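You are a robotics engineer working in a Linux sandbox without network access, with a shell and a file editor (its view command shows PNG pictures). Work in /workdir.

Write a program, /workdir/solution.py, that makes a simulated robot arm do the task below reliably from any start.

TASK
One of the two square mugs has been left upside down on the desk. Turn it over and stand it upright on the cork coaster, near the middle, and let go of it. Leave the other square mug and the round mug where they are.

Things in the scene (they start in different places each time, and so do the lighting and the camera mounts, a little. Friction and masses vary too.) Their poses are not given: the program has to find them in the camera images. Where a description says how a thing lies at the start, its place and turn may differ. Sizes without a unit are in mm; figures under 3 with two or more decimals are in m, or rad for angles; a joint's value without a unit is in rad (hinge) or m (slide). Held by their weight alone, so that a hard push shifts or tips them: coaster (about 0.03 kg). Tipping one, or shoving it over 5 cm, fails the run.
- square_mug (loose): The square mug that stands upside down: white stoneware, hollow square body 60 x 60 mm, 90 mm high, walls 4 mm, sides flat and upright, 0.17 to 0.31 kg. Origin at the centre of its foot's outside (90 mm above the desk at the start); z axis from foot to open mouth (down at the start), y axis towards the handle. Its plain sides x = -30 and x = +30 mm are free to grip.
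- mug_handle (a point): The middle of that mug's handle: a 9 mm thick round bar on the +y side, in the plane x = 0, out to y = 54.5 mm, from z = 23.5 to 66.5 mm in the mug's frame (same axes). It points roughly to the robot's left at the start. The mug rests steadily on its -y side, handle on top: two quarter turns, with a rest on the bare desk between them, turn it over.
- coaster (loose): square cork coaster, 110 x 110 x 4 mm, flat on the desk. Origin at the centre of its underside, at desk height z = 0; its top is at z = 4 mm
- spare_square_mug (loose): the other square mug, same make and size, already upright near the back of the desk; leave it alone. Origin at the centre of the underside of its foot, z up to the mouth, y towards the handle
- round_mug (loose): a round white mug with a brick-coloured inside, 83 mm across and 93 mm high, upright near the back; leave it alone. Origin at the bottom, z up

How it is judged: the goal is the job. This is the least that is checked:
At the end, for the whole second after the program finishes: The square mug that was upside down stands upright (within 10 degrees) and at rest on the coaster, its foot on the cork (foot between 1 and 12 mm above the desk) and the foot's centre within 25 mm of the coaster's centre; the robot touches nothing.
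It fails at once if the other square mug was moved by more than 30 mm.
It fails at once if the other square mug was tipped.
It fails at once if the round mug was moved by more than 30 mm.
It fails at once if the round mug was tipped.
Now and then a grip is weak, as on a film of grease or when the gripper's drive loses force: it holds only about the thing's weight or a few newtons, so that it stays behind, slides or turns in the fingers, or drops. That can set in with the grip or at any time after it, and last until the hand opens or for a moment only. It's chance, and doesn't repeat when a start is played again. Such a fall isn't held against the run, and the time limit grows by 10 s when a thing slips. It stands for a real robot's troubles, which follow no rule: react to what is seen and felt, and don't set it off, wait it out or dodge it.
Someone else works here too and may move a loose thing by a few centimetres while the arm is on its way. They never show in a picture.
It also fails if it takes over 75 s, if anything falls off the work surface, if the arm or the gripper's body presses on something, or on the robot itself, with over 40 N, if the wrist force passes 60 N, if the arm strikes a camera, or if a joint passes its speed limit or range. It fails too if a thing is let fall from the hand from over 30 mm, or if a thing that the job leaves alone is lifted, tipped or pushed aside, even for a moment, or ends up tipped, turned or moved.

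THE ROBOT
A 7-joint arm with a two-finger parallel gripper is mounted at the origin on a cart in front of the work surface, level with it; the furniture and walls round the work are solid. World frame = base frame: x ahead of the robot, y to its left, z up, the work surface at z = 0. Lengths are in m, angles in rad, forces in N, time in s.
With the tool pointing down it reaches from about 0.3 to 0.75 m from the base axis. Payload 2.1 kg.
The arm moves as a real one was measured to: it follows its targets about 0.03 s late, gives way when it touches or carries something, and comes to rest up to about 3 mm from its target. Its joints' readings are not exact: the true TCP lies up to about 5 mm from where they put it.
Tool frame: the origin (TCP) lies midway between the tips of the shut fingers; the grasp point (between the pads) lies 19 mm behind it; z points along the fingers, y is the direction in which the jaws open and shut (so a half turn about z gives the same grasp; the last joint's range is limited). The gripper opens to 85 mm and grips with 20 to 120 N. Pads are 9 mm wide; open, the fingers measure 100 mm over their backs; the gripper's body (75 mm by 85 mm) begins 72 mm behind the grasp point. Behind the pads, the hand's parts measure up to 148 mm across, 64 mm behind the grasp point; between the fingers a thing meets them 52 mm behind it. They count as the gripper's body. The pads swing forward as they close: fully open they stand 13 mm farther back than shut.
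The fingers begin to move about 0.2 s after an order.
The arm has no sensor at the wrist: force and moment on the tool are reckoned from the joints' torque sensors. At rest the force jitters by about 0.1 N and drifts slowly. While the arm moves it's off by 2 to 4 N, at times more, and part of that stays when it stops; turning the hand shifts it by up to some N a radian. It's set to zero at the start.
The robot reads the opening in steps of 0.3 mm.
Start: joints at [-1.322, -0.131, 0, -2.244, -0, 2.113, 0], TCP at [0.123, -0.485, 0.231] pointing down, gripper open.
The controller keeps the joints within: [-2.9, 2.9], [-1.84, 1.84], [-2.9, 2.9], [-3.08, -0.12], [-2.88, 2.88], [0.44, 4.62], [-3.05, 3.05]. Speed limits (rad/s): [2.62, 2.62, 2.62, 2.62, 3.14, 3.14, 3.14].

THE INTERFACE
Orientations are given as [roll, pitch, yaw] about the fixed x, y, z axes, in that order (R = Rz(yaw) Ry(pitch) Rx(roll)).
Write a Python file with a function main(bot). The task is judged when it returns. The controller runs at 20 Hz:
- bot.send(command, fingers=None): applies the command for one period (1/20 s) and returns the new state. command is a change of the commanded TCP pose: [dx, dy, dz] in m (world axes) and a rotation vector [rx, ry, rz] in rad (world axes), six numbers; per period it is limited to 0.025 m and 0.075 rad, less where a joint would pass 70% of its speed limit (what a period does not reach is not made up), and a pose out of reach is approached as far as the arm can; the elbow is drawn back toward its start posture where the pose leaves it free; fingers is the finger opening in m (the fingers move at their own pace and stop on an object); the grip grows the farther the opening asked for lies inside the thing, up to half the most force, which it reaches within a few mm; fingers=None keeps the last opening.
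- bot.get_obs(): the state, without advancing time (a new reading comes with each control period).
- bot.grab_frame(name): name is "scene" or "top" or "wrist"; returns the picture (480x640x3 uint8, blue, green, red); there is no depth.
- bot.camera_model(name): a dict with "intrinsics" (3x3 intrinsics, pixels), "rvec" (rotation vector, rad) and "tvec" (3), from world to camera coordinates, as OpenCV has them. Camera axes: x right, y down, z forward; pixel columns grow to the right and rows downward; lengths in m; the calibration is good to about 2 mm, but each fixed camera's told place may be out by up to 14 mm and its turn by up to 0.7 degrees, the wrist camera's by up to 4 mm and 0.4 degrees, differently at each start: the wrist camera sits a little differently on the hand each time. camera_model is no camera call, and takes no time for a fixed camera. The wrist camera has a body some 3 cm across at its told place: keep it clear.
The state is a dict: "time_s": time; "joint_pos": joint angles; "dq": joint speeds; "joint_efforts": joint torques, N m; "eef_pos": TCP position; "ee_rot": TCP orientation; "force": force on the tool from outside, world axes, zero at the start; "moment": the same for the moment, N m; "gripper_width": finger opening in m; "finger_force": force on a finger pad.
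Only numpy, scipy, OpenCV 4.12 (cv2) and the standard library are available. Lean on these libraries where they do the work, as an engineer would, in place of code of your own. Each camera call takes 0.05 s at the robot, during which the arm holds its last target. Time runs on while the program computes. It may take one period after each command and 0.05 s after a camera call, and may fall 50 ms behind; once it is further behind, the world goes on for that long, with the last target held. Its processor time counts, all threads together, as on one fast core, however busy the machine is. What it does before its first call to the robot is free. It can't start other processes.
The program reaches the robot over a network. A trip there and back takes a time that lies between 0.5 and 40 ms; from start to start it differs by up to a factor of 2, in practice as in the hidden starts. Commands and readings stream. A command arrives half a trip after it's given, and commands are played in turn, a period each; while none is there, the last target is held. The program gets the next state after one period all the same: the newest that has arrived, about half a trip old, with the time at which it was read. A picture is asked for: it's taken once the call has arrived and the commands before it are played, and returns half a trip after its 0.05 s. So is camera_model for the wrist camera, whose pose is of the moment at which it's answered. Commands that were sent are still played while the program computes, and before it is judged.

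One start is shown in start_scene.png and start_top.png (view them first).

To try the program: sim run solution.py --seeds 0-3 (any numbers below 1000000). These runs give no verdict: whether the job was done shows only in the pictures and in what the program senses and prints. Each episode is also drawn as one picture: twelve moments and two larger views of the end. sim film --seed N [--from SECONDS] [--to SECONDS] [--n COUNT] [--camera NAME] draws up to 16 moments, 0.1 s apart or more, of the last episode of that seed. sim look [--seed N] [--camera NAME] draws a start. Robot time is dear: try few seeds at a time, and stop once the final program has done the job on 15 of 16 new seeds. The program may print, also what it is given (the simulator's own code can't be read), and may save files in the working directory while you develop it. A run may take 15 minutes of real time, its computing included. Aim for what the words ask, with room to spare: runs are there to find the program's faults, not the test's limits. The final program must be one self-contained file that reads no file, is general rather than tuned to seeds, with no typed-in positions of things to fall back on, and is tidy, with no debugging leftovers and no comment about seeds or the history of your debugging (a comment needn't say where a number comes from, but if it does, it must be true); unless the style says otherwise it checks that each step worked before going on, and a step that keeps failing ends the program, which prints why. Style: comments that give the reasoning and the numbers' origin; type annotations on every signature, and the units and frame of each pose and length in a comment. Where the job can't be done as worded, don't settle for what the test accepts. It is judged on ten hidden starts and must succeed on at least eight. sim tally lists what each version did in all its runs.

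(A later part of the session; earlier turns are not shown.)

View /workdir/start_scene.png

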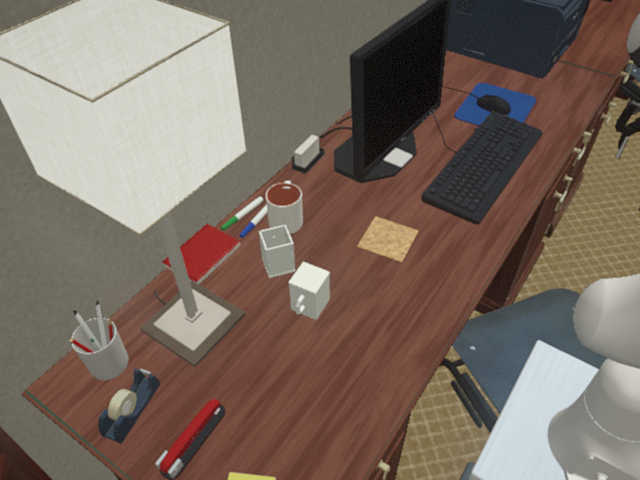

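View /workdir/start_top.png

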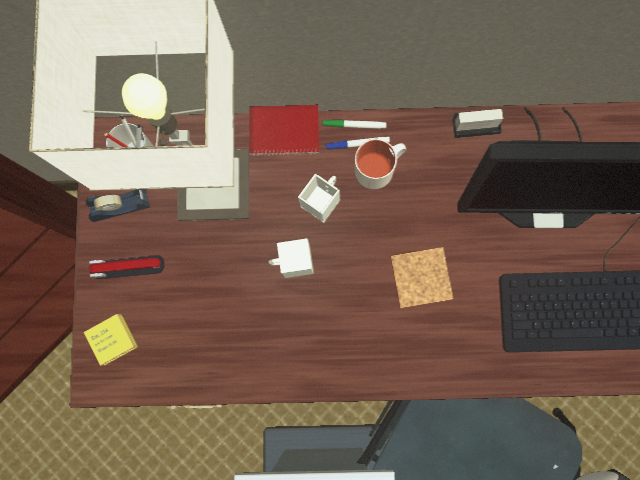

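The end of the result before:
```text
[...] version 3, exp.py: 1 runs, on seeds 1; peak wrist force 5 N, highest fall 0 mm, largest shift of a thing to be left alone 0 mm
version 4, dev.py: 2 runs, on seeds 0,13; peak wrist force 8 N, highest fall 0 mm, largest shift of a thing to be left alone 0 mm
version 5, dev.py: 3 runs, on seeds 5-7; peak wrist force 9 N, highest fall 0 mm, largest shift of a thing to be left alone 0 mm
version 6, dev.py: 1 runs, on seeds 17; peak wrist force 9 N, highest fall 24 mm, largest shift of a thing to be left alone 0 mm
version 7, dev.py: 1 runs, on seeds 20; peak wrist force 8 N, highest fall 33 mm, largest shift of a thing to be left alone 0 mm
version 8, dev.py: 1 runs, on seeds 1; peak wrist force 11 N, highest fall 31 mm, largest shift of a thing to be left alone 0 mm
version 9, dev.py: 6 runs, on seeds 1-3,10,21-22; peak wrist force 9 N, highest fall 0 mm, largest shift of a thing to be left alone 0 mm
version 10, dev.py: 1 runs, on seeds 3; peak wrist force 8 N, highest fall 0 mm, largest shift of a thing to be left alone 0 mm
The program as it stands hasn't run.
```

```bash
cd /workdir && cat -n solution.py | sed -n 274,465p
```

```bash
cd /workdir && cat -n solution.py | sed -n 697,1010p
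```

```bash
cd /workdir && cat -n solution.py | sed -n '1010,$p'; cat t7.py
```

```text
   274	    near = cv2.dilate(np.uint8(view.outline), np.ones((2 * reach + 1,) * 2))[rows, columns] > 0
   275	    return Match(pose, float(near.mean()), float((view.ground[rows, columns] & ~near).mean()))
   276	
   277	
   278	def outline_distance(view: View, shape: Shape, pose: Array, pixels: Array) -> Array:
   279	    """Signed distance (m, at the shape's depth) from pixels to the shape's outline."""
   280	    points, depth = view.project(apply(pose, np.vstack([shape.body, shape.handle])))
   281	    body, handle = np.split(points, [len(shape.body)])
   282	    size = depth.mean() / view.intrinsics[0, 0]
   283	    hull = body[cv2.convexHull(np.float32(body), returnPoints=False)[:, 0]]
   284	    sides = np.roll(hull, -1, 0) - hull
   285	    normals = sides[:, ::-1] * [1, -1] / np.linalg.norm(sides, axis=1, keepdims=True)
   286	    distance = (pixels @ normals.T - (hull * normals).sum(1)).max(1) * size
   287	    if len(handle):
   288	        bars, offsets = np.diff(handle, axis=0), pixels[:, None] - handle[:-1]
   289	        along = np.clip((offsets * bars).sum(2) / ((bars ** 2).sum(1) + 1e-9), 0, 1)
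   290	        gap = np.linalg.norm(offsets - along[..., None] * bars, axis=2).min(1)
   291	        distance = np.minimum(distance, gap * size - HANDLE_RADIUS)
   292	    return distance
   293	
   294	
   295	def fit(view: View, shape: Shape, start: Array, jaws: Optional[Array] = None) -> Match:
   296	    """Refine a pose until the shape's outline lies on the seen one.
   297	
   298	    A resting mug can shift and turn about the vertical; its height is left a little free, to
   299	    take up the camera's error. A held mug can shift and turn about `jaws` (world direction).
   300	    """
   301	    axis, stiffness = jaws, np.full(4, 0.15)  # weak springs hold what the picture leaves open
   302	    if jaws is None:
   303	        axis, start, stiffness = np.array([0.0, 0.0, 1.0]), start.copy(), np.full(4, 0.03)
   304	        start[2, 3] -= apply(start, shape.body)[:, 2].min()
   305	        stiffness[2] = 6 * view.project(start[:3, 3])[1] ** 2  # from afar, size says little of height
   306	
   307	    def moved(x: Array) -> Array:  # x: world shift (m), and turn as an arc at 50 mm radius (m)
   308	        return make_pose(cv2.Rodrigues(axis * x[3] / 0.05)[0] @ start[:3, :3], start[:3, 3] + x[:3])
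   309	
   310	    def residuals(x: Array, pixels: Array, scale: float) -> Array:
   311	        miss = outline_distance(view, shape, moved(x), pixels) / scale
   312	        # Cauchy loss against stray edges, on the pixels only so that the springs stay linear.
   313	        return np.concatenate([scale * np.sign(miss) * np.sqrt(np.log1p(miss ** 2)), stiffness * x])
   314	
   315	    x = np.zeros(4)
   316	    for gate, scale in ((0.014, 0.003), (0.004, 0.0008)):  # m: coarse pass, then fine
   317	        pixels = view.edges[abs(outline_distance(view, shape, moved(x), view.edges)) < gate]
   318	        if len(pixels) < 20:
   319	            break
   320	        x = least_squares(residuals, x, args=(pixels[::len(pixels) // 150 + 1], scale),
   321	                          x_scale=0.005, ftol=1e-3, max_nfev=12).x
   322	    return judge(view, shape, moved(x))
   323	
   324	
   325	def search(view: View, shape: Shape, poses: Array, count: int) -> list[Match]:
   326	    """Fit from the `count` distinct candidate poses that best cover white; best match first."""
   327	    probes = np.vstack([0.9 * shape.body, shape.handle[1:-1]])
   328	    vote = cv2.blur(np.float32(view.white | view.brick) - np.float32(view.ground), (5, 5))
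   329	    votes = view.sample(vote, apply(poses, probes)).mean(-1)
   330	    matches = []
   331	    while len(matches) < count and votes.size and votes.max() > 0:
   332	        best = poses[np.argmax(votes)]
   333	        matches.append(fit(view, shape, best))
   334	        alike = np.einsum("nij,ij->n", poses[:, :3, :3], best[:3, :3]) > 2.5  # within 41 degrees
   335	        votes[alike & (np.linalg.norm(poses[:, :3, 3] - best[:3, 3], axis=1) < 0.035)] = -1
   336	    return sorted(matches, key=lambda match: -match.score)
   337	
   338	
   339	def poses_around(pose: Array, radius: float, yaws: Array) -> Array:
   340	    """Copies of a pose, shifted on a 10 mm grid within `radius` (m) and turned by `yaws`."""
   341	    steps = np.arange(-radius, radius + 1e-6, 0.01)
   342	    shifts = box_corners(steps, steps, [0])
   343	    shifts = shifts[np.linalg.norm(shifts, axis=1) < radius + 0.005]
   344	    return make_pose(turn("z", yaws)[:, None] @ pose[:3, :3], pose[:3, 3] + shifts).reshape(-1, 4, 4)
   345	
   346	
   347	def end_contrast(view: View, pose: Array) -> tuple[float, int]:
   348	    """Contrast in the square mug's visible end, and which end: +1 mouth, -1 foot, 0 neither.
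   349	
   350	    The foot is one flat, evenly lit face; the mouth shows rim, walls and floor in several shades.
   351	    """
   352	    eye = apply(np.linalg.inv(pose), view.camera[None, :3, 3])[0]  # mug frame, m
   353	    end = int(np.sign(eye[2]))
   354	    steps = np.linspace(-0.025, 0.025, 15)
   355	    points = apply(pose, box_corners(steps, steps, [0.045 * end]))
   356	    shown = view.sample(view.white, points)
   357	    if abs(eye[2]) - 0.045 < 0.4 * np.linalg.norm(eye) or shown.mean() < 0.9:
   358	        return 0.0, 0
   359	    dark, bright = np.percentile(view.sample(view.brightness, points)[shown], [4, 96])
   360	    return float(1 - dark / bright), end
   361	
   362	
   363	def find_coaster(view: View, near: Array, radius: float, pitch: float) -> tuple[Array, float]:
   364	    """The coaster's pose within about `radius` (m) of the pose `near`, and its leeway (m).
   365	
   366	    Squares are scored by the cork minus the wood they cover, on a raster of `pitch` m. Where
   367	    the coaster is partly hidden many squares score alike: the one closest to `near` is
   368	    returned, and the leeway says how far from it the others lie (infinite if none is seen).
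   369	    """
   370	    side = round(COASTER_SIDE / pitch) | 1
   371	    count = side + 2 * round(radius / pitch)
   372	    vote = np.float32(view.cork) - np.float32(view.wood)
   373	    yaws = np.radians(np.arange(-45, 45, 3))
   374	    planes = near @ make_pose(turn("z", yaws))
   375	    inner = slice(side // 2, count - side // 2)
   376	    scores = np.array([cv2.blur(cv2.warpPerspective(
   377	        vote, view.plane_map(plane, pitch, count), (count, count),
   378	        flags=cv2.INTER_LINEAR | cv2.WARP_INVERSE_MAP), (side, side))[inner, inner]
   379	        for plane in planes])
   380	    if scores.max() < 0.025:
   381	        return near, np.inf
   382	    # A shift of 1.5 mm that shows on one whole side costs 0.014.
   383	    which, rows, columns = np.nonzero(scores > scores.max() - 0.014)
   384	    shifts = (np.stack([columns, rows], 1) - (count - side) / 2) * pitch
   385	    poses = planes[which] @ make_pose(position=np.pad(shifts, ((0, 0), (0, 1))))
   386	    best = poses[np.argmin(np.linalg.norm(shifts, axis=1) + 0.03 * abs(yaws[which]))]
   387	    return best, float(np.linalg.norm(poses[:, :3, 3] - best[:3, 3], axis=1).max())
   388	
   389	
   390	def big_patches(mask: Array, width: int) -> Array:
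   391	    """The parts of a mask in which a square of `width` pixels fits."""
   392	    return cv2.morphologyEx(np.uint8(mask), cv2.MORPH_OPEN, np.ones((width, width))) > 0
   393	
   394	
   395	# ---------------------------------------------------------------------------- the scene
   396	
   397	# The space in which obstacles are mapped (world, m): the arm's reach, and room for the wrist.
   398	CELL = 0.01
   399	GRID_LOW, GRID_HIGH = np.array([0.33, -0.65, 0.005]), np.array([0.9, 0.6, 0.75])
   400	GRID = np.stack(np.meshgrid(*map(np.arange, GRID_LOW, GRID_HIGH, [CELL] * 3), indexing="ij"),
   401	                -1).astype(np.float32)
   402	# Heights (m) of low things, judged from pictures: the dark keyboard, and the stapler and the rest.
   403	DARK_CLUTTER_HEIGHT, CLUTTER_HEIGHT = 0.03, 0.05
   404	# Least distance (m) from the mapped furniture; plans also pay for anything under 20 mm more.
   405	# The map makes tall things a few cm too big, so as a last resort the margin is given up.
   406	FURNITURE_MARGIN, LAST_RESORT_MARGIN = 0.015, -0.008
   407	
   408	
   409	class Scene:
   410	    """Where the mugs and the coaster are, and what else is in the way."""
   411	
   412	    def __init__(self, top: View, side: View) -> None:
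   413	        middle = np.array([0.57, 0.0, COASTER_TOP])  # world, m: middle of the reach in front of the robot
   414	        coaster, leeway = find_coaster(top, make_pose(position=middle), 0.36, 0.004)
   415	        if leeway > 0.02:
   416	            raise Failure("the top camera shows no coaster")
   417	        self.coaster = Thing(find_coaster(top, coaster, 0.02, 0.002)[0])
   418	        self.round = Thing(self._find_round(top), ROUND)
   419	        mugs = self._find_squares(top, middle)
   420	        # The upside-down mug is the one with a plain top. One view may be flatly lit: use both.
   421	        mugs.sort(key=lambda pose: end_contrast(top, pose)[0] + end_contrast(
   422	            side, search(side, SQUARE, poses_around(pose, 0.05, np.zeros(1)), 1)[0].pose)[0])
   423	        self.mug, self.spare = Thing(mugs[0] @ END_FOR_END, SQUARE), Thing(mugs[1], SQUARE)
   424	        self.field, self.margin = self._map_furniture(top, side), FURNITURE_MARGIN
   425	
   426	    @staticmethod
   427	    def _find_round(top: View) -> Array:
   428	        """Pose of the round mug, found by its brick-coloured inside."""
   429	        places = GRID[:, :, 0].reshape(-1, 3) * [1, 1, 0] + [0, 0, 0.0465]
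   430	        brick = top.sample(cv2.blur(np.float32(top.brick), (25, 25)), places)
   431	        guess = make_pose(position=places[np.argmax(brick)])
   432	        matches = search(top, ROUND, poses_around(guess, 0.03, np.zeros(1)), 2)
   433	        if brick.max() < 0.3 or not matches:
   434	            raise Failure("the top camera shows no round mug")
   435	        return matches[0].pose
   436	
   437	    def _find_squares(self, top: View, middle: Array) -> list[Array]:
   438	        """Poses of the two square mugs, both taken as upright."""
   439	        # Try the spots that are most like a mug: white over 50 mm, but not over 130 mm.
   440	        small, large = (cv2.blur(np.float32(top.white), (round(width / top.pixel_size(middle)),) * 2)
   441	                        for width in (0.05, 0.13))
   442	        places = GRID[:, :, 0].reshape(-1, 3) * [1, 1, 0] + [0, 0, 0.045]
   443	        likeness = top.sample(small - large, places)
   444	        matches: list[Match] = []
   445	        for _ in range(8):
   446	            place = places[np.argmax(likeness)]
   447	            likeness[np.linalg.norm(places - place, axis=1) < 0.06] = -1
   448	            starts = poses_around(make_pose(position=place), 0.03, np.radians(np.arange(0, 360, 10)))
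   449	            starts = starts[np.linalg.norm(starts[:, :3, 3] - self.round.position, axis=1) > 0.06]
   450	            matches += search(top, SQUARE, starts, 4)[:1]
   451	        matches = sorted((match for match in matches if match.score > 0.5), key=lambda m: -m.score)
   452	        others = [m for m in matches[1:] if difference(m.pose, matches[0].pose)[0] > 0.055]
   453	        if not others:
   454	            raise Failure("the top camera does not show two square mugs")
   455	        return [matches[0].pose, others[0].pose]
   456	
   457	    def _map_furniture(self, top: View, side: View) -> Array:
   458	        """Distance (m) from each cell of GRID to the lamp, the monitor and the clutter."""
   459	        def in_both(from_top: Array, from_side: Array) -> Array:
   460	            cells = top.sample(from_top, GRID)
   461	            cells[cells] = side.sample(big_patches(from_side, 45), GRID[cells])
   462	            return cells
   463	
   464	        # Tall things: cells that look bright (lampshade) or black (monitor) to both cameras.
   465	        known = sum(top.silhouette(mug.shape, mug.pose) for mug in (self.mug, self.spare, self.round))
```

```text
   697	# ---------------------------------------------------------------------------- planning
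   698	
   699	STANDOFF = 0.10      # m along the fingers, from a grasp to where the hand is clear of the mug
   700	CARRY_GAP = 0.02     # m under the carried mug: low, so that a drop neither bounces nor rolls far
   701	MAX_TILT = np.radians(62)  # any flatter, and the hand's body or camera nears the desk
   702	PAD_TIP = 0.006      # m behind the TCP when the jaws hold the mug (13 mm when fully open)
   703	# Speeds as (m/s, rad/s).
   704	FREE_SPEED, NEAR_SPEED, CARRY_SPEED, TOUCH_SPEED = (0.4, 1.25), (0.14, 0.7), (0.15, 0.95), (0.022, 0.2)
   705	STEP_COST = 13.0     # s, about what one more pick-and-place takes; all costs are in seconds
   706	
   707	
   708	def list_grasps() -> tuple[Array, Array]:
   709	    """TCP poses in the mug's frame, and the extra cost (s) of the less secure ones."""
   710	    grasps = []  # direction from mug to hand, jaw axis, TCP position, cost
   711	    for angle in np.radians(np.arange(0, 360, 15)):
   712	        # Across the plain sides, aimed at the middle. A thing meets the hand 71 mm behind the
   713	        # TCP: the deep grasp leaves 11 mm there; the shallow one keeps the links off a neighbour.
   714	        out = np.array([0, np.cos(angle), np.sin(angle)])
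   715	        body = (SQUARE.body @ out).max()
   716	        extent = max(body, (SQUARE.handle @ out).max() + HANDLE_RADIUS)
   717	        grasps.append((out, [1, 0, 0], out * (extent - 0.06), 0.0))
   718	        if extent - body < 0.015:
   719	            grasps.append((out, [1, 0, 0], out * (body - 0.04), 3.0))
   720	    for x, z, angle in product((-1, 1), (-1, 1), np.radians([0, 30, 45, 60, 80])):
   721	        # Across the other two sides, at a corner beside the handle: for a mug that lies on a
   722	        # plain side, or whose plain sides are out of reach.
   723	        out = np.array([x * np.sin(angle), 0, z * np.cos(angle)])
   724	        grasps.append((out, [0, 1, 0], [0.015 * x, 0, 0.022 * z] - PAD_TIP * out, 10.0))
   725	    poses, costs = [], []
   726	    for (out, jaws, tcp, cost), sign in product(grasps, (-1, 1)):
   727	        y_axis = sign * np.array(jaws, dtype=float)
   728	        poses.append(make_pose(np.column_stack([np.cross(y_axis, -out), y_axis, -out]), tcp))
   729	        costs.append(cost)
   730	    return np.array(poses), np.array(costs)
   731	
   732	
   733	GRASPS, GRASP_COSTS = list_grasps()
   734	
   735	
   736	def carry_path(start: Array, held: Array, goal: Array, near_yaw: Any = None) -> Array:
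   737	    """Waypoints that lift the mug and take it to just above `goal`, its pose at rest.
   738	
   739	    `start` is the hand's waypoint and `held` the mug's pose in the tool frame. Angles are
   740	    interpolated, so the jaws stay level; the height follows the mug's lowest corner.
   741	    """
   742	    path = line(start, to_waypoints(goal @ np.linalg.inv(held), near_yaw), 18)
   743	    mug = to_poses(path) @ held[..., None, :, :]
   744	    middle = line(mug[..., 0, :3, 3], mug[..., -1, :3, 3], 18)
   745	    middle[..., 2] = mug[..., 2, 3] - lowest(mug) + CARRY_GAP + COASTER_TOP
   746	    path[..., :3] += middle - mug[..., :3, 3]
   747	    return np.concatenate([line(start, path[..., 0, :], 3)[..., :-1, :], path], -2)
   748	
   749	
   750	def tightness(gap: Array) -> Array:
   751	    """Cost (s) of passing an obstacle with `gap` (m) to spare: 10 mm is about worth an extra step."""
   752	    return np.where(gap > 0, 25 * (1 - np.minimum(gap, 0.03) / 0.03) ** 2, np.inf)
   753	
   754	
   755	@dataclass
   756	class Plan:
   757	    route: Array  # waypoints to the stand-off before the grasp
   758	    grasp: Array  # TCP pose in the mug's frame
   759	    goal: Array   # the mug's pose at rest afterwards
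   760	    on_coaster: bool
   761	    turns: bool   # False if the mug is only shifted
   762	    cost: float   # s, with the steps still to come
   763	
   764	
   765	class Planner:
   766	    """Chooses among sampled motions, by their time and by their distance from obstacles."""
   767	
   768	    def __init__(self, scene: Scene) -> None:
   769	        self.scene = scene
   770	
   771	    def hand_gap(self, poses: Array, with_mug: bool = False) -> Array:
   772	        """Room (m) round the hand at TCP poses."""
   773	        centres, radii = apply(poses, HAND_SPHERES[:, :3]), HAND_SPHERES[:, 3]
   774	        # The desk's height is known, so a third of the room is as good as room to anything else.
   775	        desk = 3 * (centres[..., 2] - radii - 0.005)
   776	        base = np.linalg.norm(centres[..., :2], axis=-1) - radii - 0.15  # the robot's own column
   777	        things = self.scene.clearance(centres, radii, with_mug)
   778	        return np.minimum(np.minimum(desk, base), things).min(-1)
   779	
   780	    def path_cost(self, joints: Array, paths: Array, speed: tuple[float, float], with_mug: bool = False,
   781	                  held: Optional[Array] = None) -> tuple[Array, Array]:
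   782	        """Cost (s) of the risks on paths (n, k, 6) from `joints`, and the joints at their ends."""
   783	        poses = to_poses(paths)
   784	        predicted = predict_joints(joints, paths, speed)
   785	        followed = ~np.isnan(predicted).any((1, 2))
   786	        predicted = np.nan_to_num(predicted)
   787	        frames = link_frames(predicted.reshape(-1, 7)).reshape(paths.shape[:2] + (7, 4, 4))
   788	        gap = self.hand_gap(poses, with_mug)
   789	        bodies = [(frames[:, :, link], spheres) for link, spheres in ARM_SPHERES.items()]
   790	        if held is not None:
   791	            bodies.append((poses @ held[:, None], MUG_SPHERES))
   792	        for frame, spheres in bodies:
   793	            gap = np.minimum(gap, self.scene.clearance(apply(frame, spheres[:, :3]), spheres[:, 3]).min(-1))
   794	        # However tight the start is, a path that does not make it tighter must stay allowed.
   795	        gap = gap.min(1) + np.maximum(0.003 - gap[:, 0], 0)
   796	        # 0.1 rad from a joint's limit counts as touching, 0.4 rad as well clear.
   797	        travel = np.minimum(predicted - JOINT_LOW, JOINT_HIGH - predicted)
   798	        travel = (travel + np.maximum(0.15 - travel[:, :1], 0)).min((1, 2))
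   799	        strain = np.maximum(abs(predicted) - JOINT_EASY, 0).max((1, 2))
   800	        cost = tightness(gap) + 0.4 * tightness((travel - 0.1) / 10) + 10 * strain + 100 * strain ** 2
   801	        return np.where(followed, cost, np.inf), predicted[:, -1]
   802	
   803	    def routes(self, start: Array, joints: Array, goals: Array) -> tuple[Array, Array, Array]:
   804	        """The best free path to each TCP pose, with its cost (s) and final joints."""
   805	        rises = np.array([0.0, 0.06, 0.13])
   806	        paths = arc(start, np.repeat(to_waypoints(goals), len(rises), 0), np.tile(rises, len(goals)))
   807	        cost, ends = self.path_cost(joints, paths, FREE_SPEED, with_mug=True)
   808	        cost = cost + durations(paths, FREE_SPEED).sum(1)
   809	        best = cost.reshape(len(goals), -1).argmin(1) + len(rises) * np.arange(len(goals))
   810	        return paths[best], cost[best], ends[best]
   811	
   812	    def lookout(self, start: Array, joints: Array, mount: Array, intrinsics: Array,
   813	                avoid: Optional[Array] = None) -> Array:
   814	        """Path to a view from above of the mug and, if possible, its neighbours and the coaster.
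   815	
   816	        `mount` is the wrist camera's pose in the tool frame; `avoid` a TCP pose already tried.
   817	        """
   818	        scene = self.scene
   819	        mug = scene.mug.position
   820	        sight = mount[:3, :3] @ np.linalg.solve(intrinsics, [320, 160, 1])  # mid of the clear rows
   821	        aims = [mug + share * (thing.position - mug) for thing, share in
   822	                [(scene.mug, 0), (scene.coaster, 0.25), (scene.coaster, 0.5), (scene.spare, 0.3)]]
   823	        options = np.array([[*aim, np.pi, pitch, yaw, distance] for aim, pitch, yaw, distance in product(
   824	            aims, np.radians([-30, -15, 0, 15, 30]), np.radians(np.arange(-150, 151, 30)), (0.36, 0.46))])
   825	        poses = to_poses(options[:, :6]) @ make_pose(position=-mount[:3, 3] - options[:, 6:] * sight)
   826	        to_camera = np.linalg.inv(poses @ mount)
   827	
   828	        def unseen(thing: Thing, size: float) -> Array:
   829	            rim = thing.position + size * np.array([[1, 0, 0], [-1, 0, 0], [0, 1, 0], [0, -1, 0]])
   830	            local = apply(to_camera, rim) @ intrinsics.T
   831	            pixels = local[..., :2] / local[..., 2:]
   832	            return ((pixels < 0) | (pixels > [640, 305])).any(-1).mean(-1)  # fingers below row 305
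   833	
   834	        cost = 60 * unseen(scene.mug, 0.085) + 8 * unseen(scene.coaster, 0.06)
   835	        for thing in (scene.spare, scene.round):
   836	            cost += (12 if np.linalg.norm(thing.position - mug) < 0.17 else 1) * unseen(thing, 0.05)
   837	        # Seen from within about 30 degrees of the vertical, the handle sticks out of the outline.
   838	        to_eye = (poses @ mount)[:, :3, 3] - mug
   839	        cost += 12 * np.maximum(np.arccos(to_eye[:, 2] / np.linalg.norm(to_eye, axis=1)) - 0.3, 0)
   840	        if avoid is not None:
   841	            cost += 10 * (np.einsum("nij,ij->n", poses[:, :3, :3], avoid[:3, :3]) > 2.5)
   842	        rough = (cost + tightness(self.hand_gap(poses, True))
   843	                 + durations(line(start, to_waypoints(poses), 2), FREE_SPEED)[:, 0])
   844	        for batch in np.array_split(np.argsort(rough), 10):
   845	            paths, route_cost, ends = self.routes(start, joints, poses[batch])
   846	            # With the shoulder leant back, joints 1 and 3 wind against each other on the way down.
   847	            total = (route_cost + cost[batch] + 20 * np.maximum(-0.25 - ends[:, 1], 0)
   848	                     + 10 * np.maximum(abs(ends[:, 2]) - 0.5, 0))
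   849	            if np.isfinite(total.min()):
   850	                return paths[np.argmin(total)]
   851	        raise Failure("no free way to a view of the mug")
   852	
   853	    def rest_places(self) -> tuple[Array, Array]:
   854	        """Open places on the bare desk (world, m), and their costs (s)."""
   855	        # The middle of the reach, which leaves room for the wrist on every side.
   856	        places = box_corners(np.arange(0.43, 0.6, 0.04), np.arange(-0.24, 0.25, 0.04), [0.04])
   857	        coaster = self.scene.coaster.position
   858	        offset = np.linalg.norm(places[:, :2] - coaster[:2], axis=1)
   859	        onward = self.scene.clearance(np.linspace(places, coaster + [0, 0, 0.05], 6)[:-1], 0.06).min(0)
   860	        # The coaster's corner reaches 78 mm from its middle, and a lying mug's 54 mm.
   861	        cost = (tightness(self.scene.clearance(places, 0.08)) + tightness(offset - 0.135)
   862	                + np.minimum(tightness(onward), STEP_COST))
   863	        detour = offset + np.linalg.norm(places[:, :2] - self.scene.mug.position[:2], axis=1)
   864	        best = np.argsort(cost + detour / CARRY_SPEED[0])[:14]
   865	        return places[best], cost[best] + offset[best] / CARRY_SPEED[0]
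   866	
   867	    def next_pick_cost(self, poses: Array) -> Array:
   868	        """Rough cost (s) of picking the mug up again from these poses, for its next turn."""
   869	        # The hand will lean 45 degrees over the handle of a standing mug, else over the mouth.
   870	        side = np.where(abs(poses[:, 2:3, 2]) > 0.7, poses[:, :3, 1], poses[:, :3, 2])
   871	        out = (side + [0, 0, 1]) / np.sqrt(2)
   872	        points = poses[:, None, :3, 3] + np.array([0.1, 0.2, 0.3, 0.4])[:, None] * out[:, None]
   873	        points = np.hstack([points, points[:, 3:] + [0, 0, 0.1]])  # the forearm comes from above
   874	        gap = self.scene.clearance(points, np.array([0.07, 0.07, 0.1, 0.1, 0.1])).min(1)
   875	        # The arm leans easily to its sides; towards the base its wrist nears a singular pose.
   876	        radial = (side[:, :2] * poses[:, :2, 3]).sum(1) / np.linalg.norm(poses[:, :2, 3], axis=1)
   877	        return np.minimum(tightness(gap), 2 * STEP_COST) + 25 * radial ** 4
   878	
   879	    def goals(self, may_shift: bool) -> list[tuple[Array, Array, bool, bool]]:
   880	        """Kinds of next resting pose: poses, cost (s) of what is left, on the coaster?, turned?"""
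   881	        now = self.scene.mug.pose[:3, :3]
   882	        inverted, upright, handle_up = now[2, 2] < -0.7, now[2, 2] > 0.7, now[2, 1] > 0.7
   883	        kinds = []
   884	        if not inverted:
   885	            poses = resting(turn("z", np.radians(np.arange(0, 360, 15))),
   886	                            self.scene.coaster.position, COASTER_TOP)
   887	            kinds.append((poses, np.zeros(len(poses)), True, True))
   888	        places, place_cost = self.rest_places()
   889	        rests = [(HANDLE_UP, 1, True)] if inverted else []
   890	        if may_shift and not upright:
   891	            rests.append((HANDLE_UP if handle_up else levelled(now), 2 if inverted else 1, False))
   892	        for rotation, steps_left, turns in rests:
   893	            yaws = turn("z", np.radians(np.arange(0, 360, 20)))
   894	            poses = resting(yaws[:, None] @ rotation, places).reshape(-1, 4, 4)
   895	            cost = np.tile(place_cost, len(yaws)) + self.next_pick_cost(poses) + steps_left * STEP_COST
   896	            if not turns:  # a shift that changes next to nothing would only be repeated
   897	                cost[np.linalg.norm(apply(poses, SQUARE.body) - apply(self.scene.mug.pose, SQUARE.body),
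   898	                                    axis=-1).max(1) < 0.04] = np.inf
   899	            kinds.append((poses, cost, False, turns))
   900	        return kinds
   901	
   902	    def pick_and_place(self, start: Array, joints: Array, just_shifted: bool) -> Plan:
   903	        """The next step for the hand at waypoint `start`. Shifting twice running is the last choice."""
   904	        for margin, may_shift in ((FURNITURE_MARGIN, not just_shifted),
   905	                                  (LAST_RESORT_MARGIN, not just_shifted), (LAST_RESORT_MARGIN, True)):
   906	            self.scene.margin = margin
   907	            plan = self._cheapest(start, joints, may_shift)
   908	            if plan:
   909	                return plan
   910	        raise Failure("there is no way to move the mug without touching something else")
   911	
   912	    def _cheapest(self, start: Array, joints: Array, may_shift: bool) -> Optional[Plan]:
   913	        """The cheapest pick-and-place, counting the steps after it; None if all are blocked."""
   914	        best: Optional[Plan] = None
   915	        picks = self.scene.mug.pose @ GRASPS
   916	        pick_cost = GRASP_COSTS + self._tilt_cost(picks)
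   917	        rough = pick_cost + tightness(np.minimum(self.hand_gap(picks), self.hand_gap(backed_off(picks, STANDOFF))))
   918	        for goals, goal_cost, on_coaster, turns in self.goals(may_shift):
   919	            grasp_cost = self._tilt_cost(goals[0] @ GRASPS)
   920	            usable = np.argsort(rough + grasp_cost)[:14]
   921	            usable = usable[np.isfinite((rough + grasp_cost)[usable])]
   922	            if not len(usable) or (best and best.cost < goal_cost.min() + rough[usable].min() + 4):
   923	                continue
   924	            routes, cost, ends = self.routes(start, joints, backed_off(picks[usable], STANDOFF))
   925	            at_mug = to_waypoints(picks[usable], routes[:, -1, 5])
   926	            # With its pictures and the grip, the approach averages 50 mm/s.
   927	            approach_cost, ends = self.path_cost(ends, line(routes[:, -1], at_mug, 8), (0.05, 0.7))
   928	            cost = cost + approach_cost + (pick_cost + grasp_cost)[usable]
   929	
   930	            # Pair every grasp with every goal, and check the arm only for the promising pairs.
   931	            places = goals @ GRASPS[usable, None]
   932	            cost = cost[:, None] + goal_cost
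   933	            travel = durations(line(at_mug[:, None], to_waypoints(places), 2), CARRY_SPEED)[..., 0]
   934	            promise = cost + 1.3 * travel + tightness(np.minimum(
   935	                self.hand_gap(places), self.hand_gap(backed_off(places, STANDOFF))))
   936	            pairs = np.argsort(promise, axis=1)[:, :16] + len(goals) * np.arange(len(usable))[:, None]
   937	            pairs = pairs.ravel()[np.argsort(promise.ravel()[pairs.ravel()])][:80]
   938	            grasp, goal = np.unravel_index(pairs, promise.shape)
   939	            held = np.linalg.inv(GRASPS[usable[grasp]])
   940	            carries = carry_path(at_mug[grasp], held, goals[goal])
   941	            carry_cost, over = self.path_cost(ends[grasp], carries, CARRY_SPEED, held=held)
   942	            down, away = (to_waypoints(backed_off(places[grasp, goal], d), carries[:, -1, 5])
   943	                          for d in (0, STANDOFF))
   944	            leaving = np.hstack([line(carries[:, -1], down, 4), line(down, away)])
   945	            leave_cost, _ = self.path_cost(over, leaving, (0.05, 0.7))
   946	            total = (cost[grasp, goal] + carry_cost + leave_cost
   947	                     + 1.3 * durations(carries, CARRY_SPEED).sum(1))  # pictures add 30 %
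   948	            i = int(np.argmin(total))
   949	            if total[i] < (best.cost if best else np.inf):
   950	                best = Plan(routes[grasp[i]], GRASPS[usable[grasp[i]]], goals[goal[i]],
   951	                            on_coaster, turns, float(total[i]))
   952	        return best
   953	
   954	    @staticmethod
   955	    def _tilt_cost(poses: Array) -> Array:
   956	        """Cost (s) of the hand's lean at TCP poses: free up to 45 degrees."""
   957	        lean = tilt(poses)
   958	        # With the camera (on the tool's -x side) underneath, its view gets too flat for depth.
   959	        rate = np.where(poses[..., 2, 0] > 0, 30, 6)
   960	        return np.where(lean < MAX_TILT, rate * np.maximum(lean - np.pi / 4, 0), np.inf)
   961	
   962	
   963	# ---------------------------------------------------------------------------- moving
   964	
   965	OPEN, SHUT = 0.085, 0.045  # m; SHUT lies far enough inside the 60 mm mug for the full grip
   966	HOLDING_WIDTH = 0.054      # m; below this the mug is not between the pads
   967	BUMP_FORCE = 22.0          # N: false readings reach 15 N; pressing with 40 N is forbidden
   968	
   969	
   970	class Arm:
   971	    """Smooth, guarded motion and wrist pictures."""
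   972	
   973	    def __init__(self, bot: Any) -> None:
   974	        self.bot = bot
   975	        self.state = bot.get_obs()
   976	        self.intrinsics, camera = camera_of(bot, "wrist")
   977	        self.mount = np.linalg.inv(self.pose) @ camera  # wrist camera in the tool frame
   978	
   979	    @property
   980	    def pose(self) -> Array:  # of the TCP
   981	        return to_poses(np.concatenate([self.state["eef_pos"], self.state["ee_rot"]]))
   982	
   983	    @property
   984	    def waypoint(self) -> Array:  # its yaw unwound to agree with the last joint
   985	        return to_waypoints(self.pose, wrist_bearing(self.pose) - self.joints[6])
   986	
   987	    @property
   988	    def joints(self) -> Array:
   989	        return np.asarray(self.state["joint_pos"])
   990	
   991	    @property
   992	    def holding(self) -> bool:
   993	        return HOLDING_WIDTH < self.state["gripper_width"] < 0.075
   994	
   995	    def wait(self, fingers: Optional[float] = None) -> None:
   996	        """Hold still for one period; `fingers` is a new opening (m)."""
   997	        self.state = self.bot.send(np.zeros(6), fingers)
   998	
   999	    def settle(self) -> None:
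  1000	        """Wait until the TCP moves at under 10 mm/s, so that readings and pictures agree."""
  1001	        calm = 0
  1002	        for _ in range(15):
  1003	            before = self.pose
  1004	            self.wait()
  1005	            distance, angle = difference(before, self.pose)
  1006	            calm = calm + 1 if distance < 0.0005 and angle < 0.002 else 0
  1007	            if calm == 2:
  1008	                return
  1009	
  1010	    def set_fingers(self, opening: float) -> None:
```

```text
  1010	    def set_fingers(self, opening: float) -> None:
  1011	        """Order an opening (m) and wait until the fingers have stopped."""
  1012	        widths = []
  1013	        for _ in range(30):
  1014	            self.wait(opening)
  1015	            widths.append(self.state["gripper_width"])
  1016	            if len(widths) > 7 and np.ptp(widths[-3:]) < 0.0005:  # they start after 0.2 s
  1017	                return
  1018	
  1019	    def follow(self, path: Array, speed: tuple[float, float],
  1020	               stop: Optional[Callable[[int], bool]] = None) -> bool:
  1021	        """Run along waypoints that begin at the present pose; False if `stop(period)` ended it.
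  1022	
  1023	        The arm is at rest between moves and is sent differences only, so each move also
  1024	        makes up for what the last one fell short.
  1025	        """
  1026	        joints = predict_joints(self.joints, path[None], speed)[0]
  1027	        # The controller drops motion beyond 70 % of a joint's speed: plan for half.
  1028	        joint_time = np.nan_to_num(abs(np.diff(joints, axis=0)) / (0.5 * JOINT_SPEED), nan=0.2).max(1)
  1029	        times = np.cumsum(np.r_[0, np.maximum(durations(path, speed), joint_time) + 1e-6])
  1030	        ticks = np.arange(-8, times[-1] / PERIOD + 9) * PERIOD
  1031	        samples = np.column_stack([np.interp(ticks, times, column) for column in path.T])
  1032	        # A moving average over 0.45 s, near the period of the arm's sway, softens start and stop.
  1033	        poses = to_poses(ndimage.uniform_filter1d(samples, 9, axis=0)[4:-4])
  1034	        spins = Rotation.from_matrix(poses[1:, :3, :3] @ np.swapaxes(poses[:-1, :3, :3], 1, 2))
  1035	        commands = np.hstack([np.diff(poses[:, :3, 3], axis=0), spins.as_rotvec()])
  1036	        for period, command in enumerate(commands):
  1037	            before, self.state = self.state, self.bot.send(command)
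  1038	            # Two readings running, as the mug's touch-down gives a single spike.
  1039	            if min(np.linalg.norm(state["force"]) for state in (before, self.state)) > BUMP_FORCE:
  1040	                for earlier in commands[period::-1][:12]:  # give way, back along the path
  1041	                    self.state = self.bot.send(-earlier)
  1042	                self.settle()
  1043	                raise Retry("the arm bumped into something")
  1044	            if stop and stop(period):
  1045	                self.settle()
  1046	                return False
  1047	        self.settle()
  1048	        return True
  1049	
  1050	    def line_to(self, pose: Array) -> Array:
  1051	        """Waypoints from here straight to a TCP pose close by."""
  1052	        start = self.waypoint
  1053	        return line(start, to_waypoints(pose, start[5]))
  1054	
  1055	    def rise(self, height: float, speed: tuple[float, float] = NEAR_SPEED,
  1056	             stop: Optional[Callable[[int], bool]] = None) -> bool:
  1057	        """Move straight up by `height` (m), or down if it is negative."""
  1058	        return self.follow(self.line_to(make_pose(position=[0, 0, height]) @ self.pose), speed, stop)
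  1059	
  1060	    def look(self) -> View:
  1061	        """A wrist picture, with the grey fingers masked out."""
  1062	        view = View(self.bot.grab_frame("wrist"), self.intrinsics, self.pose @ self.mount)
  1063	        half = self.state["gripper_width"] / 2
  1064	        tip = 0.001 - 0.013 * (2 * half / OPEN) ** 2  # the pads swing back as they open
  1065	        for sign in (-1, 1):  # boxes in the tool frame (m), widened for the camera's error
  1066	            view.hide(apply(self.pose, box_corners(
  1067	                (-0.01, 0.01), (sign * (half - 0.002), sign * (half + 0.018)), (-0.065, tip))))
  1068	        return view
  1069	
  1070	
  1071	def camera_of(bot: Any, name: str) -> tuple[Array, Array]:
  1072	    """A camera's intrinsics (pixels) and its pose in the world."""
  1073	    model = bot.camera_model(name)
  1074	    from_world = make_pose(Rotation.from_rotvec(np.ravel(model["rvec"])).as_matrix(), np.ravel(model["tvec"]))
  1075	    return np.asarray(model["intrinsics"]), np.linalg.inv(from_world)
  1076	
  1077	
  1078	# ---------------------------------------------------------------------------- the job
  1079	
  1080	CENTRED = 0.014      # m from the coaster's middle; the task allows 25 mm
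  1081	SLIP = (0.008, np.radians(9))  # a held mug that moves more than this (m, rad) is gripped anew
  1082	# Little of a held mug's outline shows, and a fit to it may stray by some mm and degrees: a new
  1083	# pose in the hand is believed only if its score beats the old one's by this much.
  1084	CLEARLY_BETTER = 0.06
  1085	MAX_SETBACKS = 6
  1086	LAST_CORRECTION = 58.0  # s; any later, one more pick-and-place may not fit into the 75 s
  1087	
  1088	
  1089	class Job:
  1090	    """The loop of looking, planning and acting."""
  1091	
  1092	    def __init__(self, bot: Any) -> None:
  1093	        self.arm = Arm(bot)
  1094	        self.scene = Scene(*(View(bot.grab_frame(name), *camera_of(bot, name)) for name in ("top", "scene")))
  1095	        self.planner = Planner(self.scene)
  1096	        self.gripped = self.held = np.eye(4)  # the mug in the tool frame: at the grip, and now
  1097	
  1098	    def say(self, text: str) -> None:
  1099	        print(f"{self.arm.state['time_s']:5.1f} s  {text}")
  1100	
  1101	    def run(self) -> None:
  1102	        """Do the job, or raise Failure."""
  1103	        setbacks, shifted, surveyed = 0, False, False
  1104	        for _ in range(MAX_SETBACKS + 6):
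  1105	            try:
  1106	                if not surveyed:
  1107	                    self.survey(lost=setbacks > 0)
  1108	                    surveyed = True
  1109	                if self.finished():
  1110	                    return
  1111	                shifted = not self.move_mug(shifted)
  1112	            except Retry as reason:
  1113	                setbacks += 1
  1114	                self.say(f"setback: {reason}")
  1115	                if setbacks >= MAX_SETBACKS:
  1116	                    raise Failure(f"{setbacks} setbacks, the last being that {reason}") from None
  1117	                surveyed = self.look_at_mug(0.8)
  1118	        raise Failure("the mug keeps ending up where it should not")
  1119	
  1120	    def finished(self) -> bool:
  1121	        """Does the mug stand in the middle of the coaster? Judged on one view from above of both."""
  1122	        mug, coaster = self.scene.mug, self.scene.coaster
  1123	
  1124	        def offset() -> float:  # m
  1125	            upright = mug.pose[2, 2] > 0.9
  1126	            return float(np.linalg.norm((mug.position - coaster.position)[:2])) if upright else np.inf
  1127	
  1128	        if offset() > 0.025:
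  1129	            return False
  1130	        self.survey(lost=False)
  1131	        self.say(f"the mug's middle is {1000 * offset():.0f} mm from the coaster's")
  1132	        return offset() < (CENTRED if self.arm.state["time_s"] < LAST_CORRECTION else 0.022)
  1133	
  1134	    def look_at_mug(self, share: float) -> bool:
  1135	        """Update the scene from where the hand is; say whether the mug lies as expected."""
  1136	        view = self.arm.look()
  1137	        if not self.scene.update(view, share):
  1138	            return False
  1139	        self.check_ends(view)
  1140	        return True
  1141	
  1142	    def check_ends(self, view: View) -> None:
  1143	        """Swap the mug's mouth and foot if the visible end plainly says so."""
  1144	        contrast, end = end_contrast(view, self.scene.mug.pose)
  1145	        # In sample pictures a foot measures 0.05 at most, and a mouth 0.2 or more.
  1146	        if (end > 0 and contrast < 0.06) or (end < 0 and contrast > 0.25):
  1147	            self.say("the mug's mouth is at the other end")
  1148	            self.scene.mug.pose = self.scene.mug.pose @ END_FOR_END
  1149	
  1150	    def survey(self, lost: bool) -> None:
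  1151	        """Look at the mug from above; if it is `lost`, assume nothing about how it lies."""
  1152	        arm, scene, tried = self.arm, self.scene, None
  1153	        for _ in range(3):
  1154	            arm.follow(self.planner.lookout(arm.waypoint, arm.joints, arm.mount, arm.intrinsics, tried),
  1155	                       FREE_SPEED)
  1156	            view, tried = arm.look(), arm.pose
  1157	            if (not lost and scene.update(view, 0.6)) or (scene.recover(view) and scene.update(view)):
  1158	                self.check_ends(view)
  1159	                return
  1160	        raise Failure("the mug cannot be found from three viewpoints")
  1161	
  1162	    def move_mug(self, just_shifted: bool) -> bool:
  1163	        """One pick-and-place; say whether it did more than shift the mug."""
  1164	        arm = self.arm
  1165	        plan = self.planner.pick_and_place(arm.waypoint, arm.joints, just_shifted)
  1166	        self.say("taking the mug to the coaster" if plan.on_coaster else
  1167	                 "laying the mug on its side" if plan.turns else "shifting the mug into the open")
  1168	        self.approach(plan)
  1169	        try:
  1170	            self.grip()
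  1171	            self.carry(plan)
  1172	            if not self.lower(COASTER_TOP * plan.on_coaster):
  1173	                raise Retry("the mug did not reach the surface")
  1174	        except Retry:
  1175	            with suppress(Retry):  # whatever happens, the mug is low enough to be let go
  1176	                self.put_down()
  1177	            raise
  1178	        finally:
  1179	            self.release()
  1180	        if not self.look_at_mug(0.7):
  1181	            self.survey(lost=True)
  1182	        return plan.turns
  1183	
  1184	    def approach(self, plan: Plan) -> None:
  1185	        """Bring the open fingers round the mug, aiming anew from two pictures on the way."""
  1186	        arm, scene = self.arm, self.scene
  1187	        things = (scene.mug, scene.spare, scene.round)
  1188	        planned = [(thing.pose, thing.error) for thing in things]
  1189	        arm.follow(plan.route, FREE_SPEED)
  1190	        short = 0.055  # m before the grasp: here the fingertips have not yet reached the mug
  1191	        for remaining in (short, 0.0):
  1192	            seen = self.look_at_mug(0.45)
  1193	            target = scene.mug.pose @ plan.grasp
  1194	            shifts = [difference(thing.pose, pose)[0] - error for thing, (pose, error) in zip(things, planned)]
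  1195	            if (not seen or max(shifts) > 0.012 or difference(scene.mug.pose, planned[0][0])[1] > 0.2
  1196	                    or self.planner.hand_gap(target) < -0.002):
  1197	                if not remaining:
  1198	                    self.back_off(STANDOFF - short)
  1199	                raise Retry("things are not where they were")
  1200	            if not remaining and abs((np.linalg.inv(arm.pose) @ target)[1, 3]) > 0.004:
  1201	                arm.follow(arm.line_to(backed_off(target, short)), NEAR_SPEED)  # centre first
  1202	            arm.follow(arm.line_to(backed_off(target, remaining)), NEAR_SPEED)
  1203	
  1204	    def grip(self) -> None:
  1205	        """Shut the fingers, and note how the mug sits between them."""
  1206	        arm, mug = self.arm, self.scene.mug
  1207	        arm.set_fingers(SHUT)
  1208	        # The approach showed more of the mug than any picture can now, and the fingers have
  1209	        # only centred it. What it still seems to be off centre is the camera's error.
  1210	        self.gripped = self.held = np.linalg.inv(arm.pose) @ mug.pose
  1211	        match = fit(arm.look(), SQUARE, mug.pose, jaws=arm.pose[:3, 1])
  1212	        if not arm.holding or not match.good:
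  1213	            raise Retry("the mug is not properly between the fingers")
  1214	        arm.mount[1, 3] -= np.clip((np.linalg.inv(arm.pose) @ match.pose)[1, 3], -0.005, 0.005)
  1215	        self.held[1, 3] = self.gripped[1, 3] = 0.0
  1216	        if self.slipped():
  1217	            raise Retry("the mug moved as it was gripped")
  1218	
  1219	    def slipped(self) -> bool:
  1220	        """Measure the mug's pose in the hand; say whether it has moved too much there."""
  1221	        view, tool = self.arm.look(), self.arm.pose
  1222	        kept = judge(view, SQUARE, tool @ self.held)
  1223	        moved = fit(view, SQUARE, kept.pose, jaws=tool[:3, 1])
  1224	        if moved.good and moved.score > kept.score + CLEARLY_BETTER:
  1225	            self.held = np.linalg.inv(tool) @ moved.pose
  1226	        elif kept.refuted > 0.06:
  1227	            return True
  1228	        elif not kept.good:  # either it has jumped towards the camera, or its background is white
  1229	            self.find_in_hand(view)
  1230	        distance, angle = difference(self.held, self.gripped)
  1231	        return distance > SLIP[0] or angle > SLIP[1]
  1232	
  1233	    def carry(self, plan: Plan) -> None:
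  1234	        """Take the mug to just above its goal, with a picture every 0.3 s on the way."""
  1235	        arm, scene = self.arm, self.scene
  1236	
  1237	        def goal() -> Array:  # the coaster may have been moved since the plan was made
  1238	            if not plan.on_coaster:
  1239	                return plan.goal
  1240	            return resting(plan.goal[:3, :3], scene.coaster.position, COASTER_TOP)
  1241	
  1242	        def follow(path: Array) -> None:
  1243	            if not arm.follow(path, CARRY_SPEED, lambda period: not arm.holding or (
  1244	                    period % 6 == 5 and self.slipped())) or self.slipped():
  1245	                raise Retry("the mug slipped in the fingers")
  1246	
  1247	        follow(carry_path(arm.waypoint, self.held, goal(), to_waypoints(plan.goal @ plan.grasp)[5]))
  1248	        if plan.on_coaster:
  1249	            scene.track_coaster(arm.look())
  1250	        hover = to_poses(carry_path(arm.waypoint, self.held, goal())[-1])
  1251	        distance, angle = difference(hover, arm.pose)
  1252	        if (distance > 0.006 or angle > 0.04) and self.is_free(arm.line_to(hover)):
  1253	            follow(arm.line_to(hover))
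  1254	
  1255	    def is_free(self, path: Array) -> bool:
  1256	        """Can the held mug be taken along these waypoints?"""
  1257	        cost, _ = self.planner.path_cost(self.arm.joints, path[None], CARRY_SPEED, held=self.held[None])
  1258	        return bool(np.isfinite(cost[0]))
  1259	
  1260	    def lower(self, floor: float) -> bool:
  1261	        """Lower the mug on to the surface at world height `floor` (m); say whether it got there."""
  1262	        arm = self.arm
  1263	
  1264	        def gap() -> float:  # m under the mug, good to about 8 mm
  1265	            return float(lowest(arm.pose @ self.held)) - floor
  1266	
  1267	        def descend(depth: float, speed: tuple[float, float], push: float) -> bool:
  1268	            """Go down by up to `depth` (m), fingertips clear of the desk; True if stopped early."""
  1269	            unloaded, depth = arm.state["force"][2], min(depth, arm.pose[2, 3] - 0.006)
  1270	            return depth > 0 and not arm.rise(-depth, speed, lambda _: (
  1271	                not arm.holding or arm.state["force"][2] - unloaded > push))
  1272	
  1273	        # Starting to move shifts the force reading by up to about 3 N, more at speed.
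  1274	        if gap() > 0.015 and descend(gap() - 0.01, (0.05, 0.2), 9.0):
  1275	            return True
  1276	        if descend(gap() + 0.012, TOUCH_SPEED, 5.0):
  1277	            return True
  1278	        self.slipped()  # in a weak grip the mug lands unfelt, and slides up in the fingers
  1279	        return gap() < 0.01
  1280	
  1281	    def find_in_hand(self, view: View) -> bool:
  1282	        """Look for a mug that has slid or swung far in the fingers; say whether it was found."""
  1283	        tool = self.arm.pose
  1284	        pads = make_pose(position=[0, 0, -0.025])  # middle of the pads, tool frame
  1285	        swung = pads @ make_pose(turn("y", np.radians(np.arange(-70, 71, 10)))) @ np.linalg.inv(pads) @ self.gripped
  1286	        slides = box_corners(np.arange(-0.04, 0.041, 0.01), [0], np.arange(-0.01, 0.041, 0.01))
  1287	        poses = (tool @ make_pose(position=slides)[:, None] @ swung).reshape(-1, 4, 4)
  1288	        pixels = view.edges[::4]
  1289	        starts = sorted(poses[lowest(poses) > -0.015], key=lambda pose: -np.exp(
  1290	            -(outline_distance(view, SQUARE, pose, pixels) / 0.003) ** 2).sum())
  1291	        # Poses a quarter turn apart can show the same piece of outline: prefer the smaller change.
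  1292	        last = tool @ self.held
  1293	        best = max((fit(view, SQUARE, start, jaws=tool[:3, 1]) for start in [last] + starts[:10]),
  1294	                   key=lambda match: match.score - 0.2 * difference(match.pose, last)[1])
  1295	        kept = judge(view, SQUARE, last)
  1296	        if best.good and best.score > kept.score + CLEARLY_BETTER:
  1297	            self.held = np.linalg.inv(tool) @ best.pose
  1298	        return best.good or kept.good
  1299	
  1300	    def put_down(self) -> None:
  1301	        """After a slip, bring the mug down where it is, if possible flat on its nearest face."""
  1302	        arm = self.arm
  1303	        found = self.find_in_hand(arm.look())
  1304	        mug = arm.pose @ self.held
  1305	        flat = resting(levelled(mug[:3, :3]), mug[:3, 3])
  1306	        if arm.holding and found and difference(mug, flat)[1] > 0.15:
  1307	            path = carry_path(arm.waypoint, self.held, flat, arm.waypoint[5])
  1308	            path[1:, 2] -= CARRY_GAP / 2
  1309	            if tilt(to_poses(path[-1])) < MAX_TILT and self.is_free(path):
  1310	                arm.follow(path, CARRY_SPEED, lambda _: not arm.holding)
  1311	                found = self.find_in_hand(arm.look())
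  1312	        if arm.holding and not (found and lowest(arm.pose @ self.held) < 0.003):
  1313	            self.lower(0.0)
  1314	
  1315	    def release(self) -> None:
  1316	        """Open the fingers and draw them clear of the mug."""
  1317	        arm = self.arm
  1318	        mug = arm.pose @ self.held
  1319	        self.scene.mug.pose = resting(levelled(mug[:3, :3]), mug[:3, 3])
  1320	        for _ in range(4):
  1321	            arm.set_fingers(OPEN)
  1322	            if arm.state["gripper_width"] > 0.075:
  1323	                break
  1324	        else:
  1325	            raise Failure("the fingers do not open")
  1326	        self.back_off(STANDOFF)
  1327	
  1328	    def back_off(self, distance: float) -> None:
  1329	        """Draw the hand back along the fingers by `distance` (m)."""
  1330	        self.arm.follow(self.arm.line_to(backed_off(self.arm.pose, distance)), (0.2, 0.7))
  1331	
  1332	
  1333	def main(bot: Any) -> None:
  1334	    try:
  1335	        job = Job(bot)
  1336	        job.run()
  1337	        job.say("done: the mug stands upright on the coaster")
  1338	    except Failure as reason:
  1339	        print(f"stopped: {reason}")
import solution as S, pickle, numpy as np, cv2, time
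np.set_printoptions(precision=3,suppress=True,linewidth=170)
class B:
    def __init__(s,D): s.D=D
    def camera_model(s,n): return s.D[n][1]
    def grab_frame(s,n): return s.D[n][0]
    def get_obs(s): return s.D['obs']
def load(i):
    b=B(pickle.load(open(f'd/p{i}.pkl','rb')))
    return b,[S.View(b.grab_frame(n),*S.camera_of(b,n)) for n in('top','scene')]
if __name__=='__main__':
  out=[];occ=[]
  for i in range(10):
    b,V=load(i);t=time.process_time();sc=S.Scene(*V);t=time.process_time()-t
    c=[[round(S.end_contrast(V[0],m.pose)[0],2),round(S.end_contrast(V[1],S.search(V[1],S.SQUARE,S.poses_around(m.pose,.05,np.zeros(1)),1)[0].pose)[0],2)] for m in(sc.mug,sc.spare)]
    hi=S.GRID[(sc.field<0)&(S.GRID[...,2]>.35)&(S.GRID[...,1]>0)]
    print(i,round(t,2),sc.mug.position,sc.spare.position,sc.round.position,sc.coaster.position,c,[round(S.judge(V[0],m.shape,m.pose).score,2) for m in(sc.mug,sc.spare,sc.round)],hi.min(0),hi.max(0))
    im=b.grab_frame('top').copy()
    for m,col in((sc.mug,(0,255,0)),(sc.spare,(255,0,0)),(sc.round,(255,0,255))):
        cv2.drawContours(im,cv2.findContours(V[0].silhouette(m.shape,m.pose),0,1)[0],-1,col,1)
    cv2.polylines(im,[np.int32(V[0].project(S.apply(sc.coaster.pose,.055*np.array([[1,1,0],[1,-1,0],[-1,-1,0],[-1,1,0]])))[0])],True,(255,255,0))
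    out.append(im[100:380,150:530])
    occ.append(np.hstack([np.pad(cv2.resize(np.uint8((sc.field<0)[::-1,::-1,k]*255),None,fx=2,fy=2,interpolation=0),3,constant_values=128) for k in (2,10,20,30,38,45,55)]))
  cv2.imwrite('d/m.png',np.vstack([np.hstack(out[:5]),np.hstack(out[5:])]));cv2.imwrite('d/a.png',np.vstack(occ))
```

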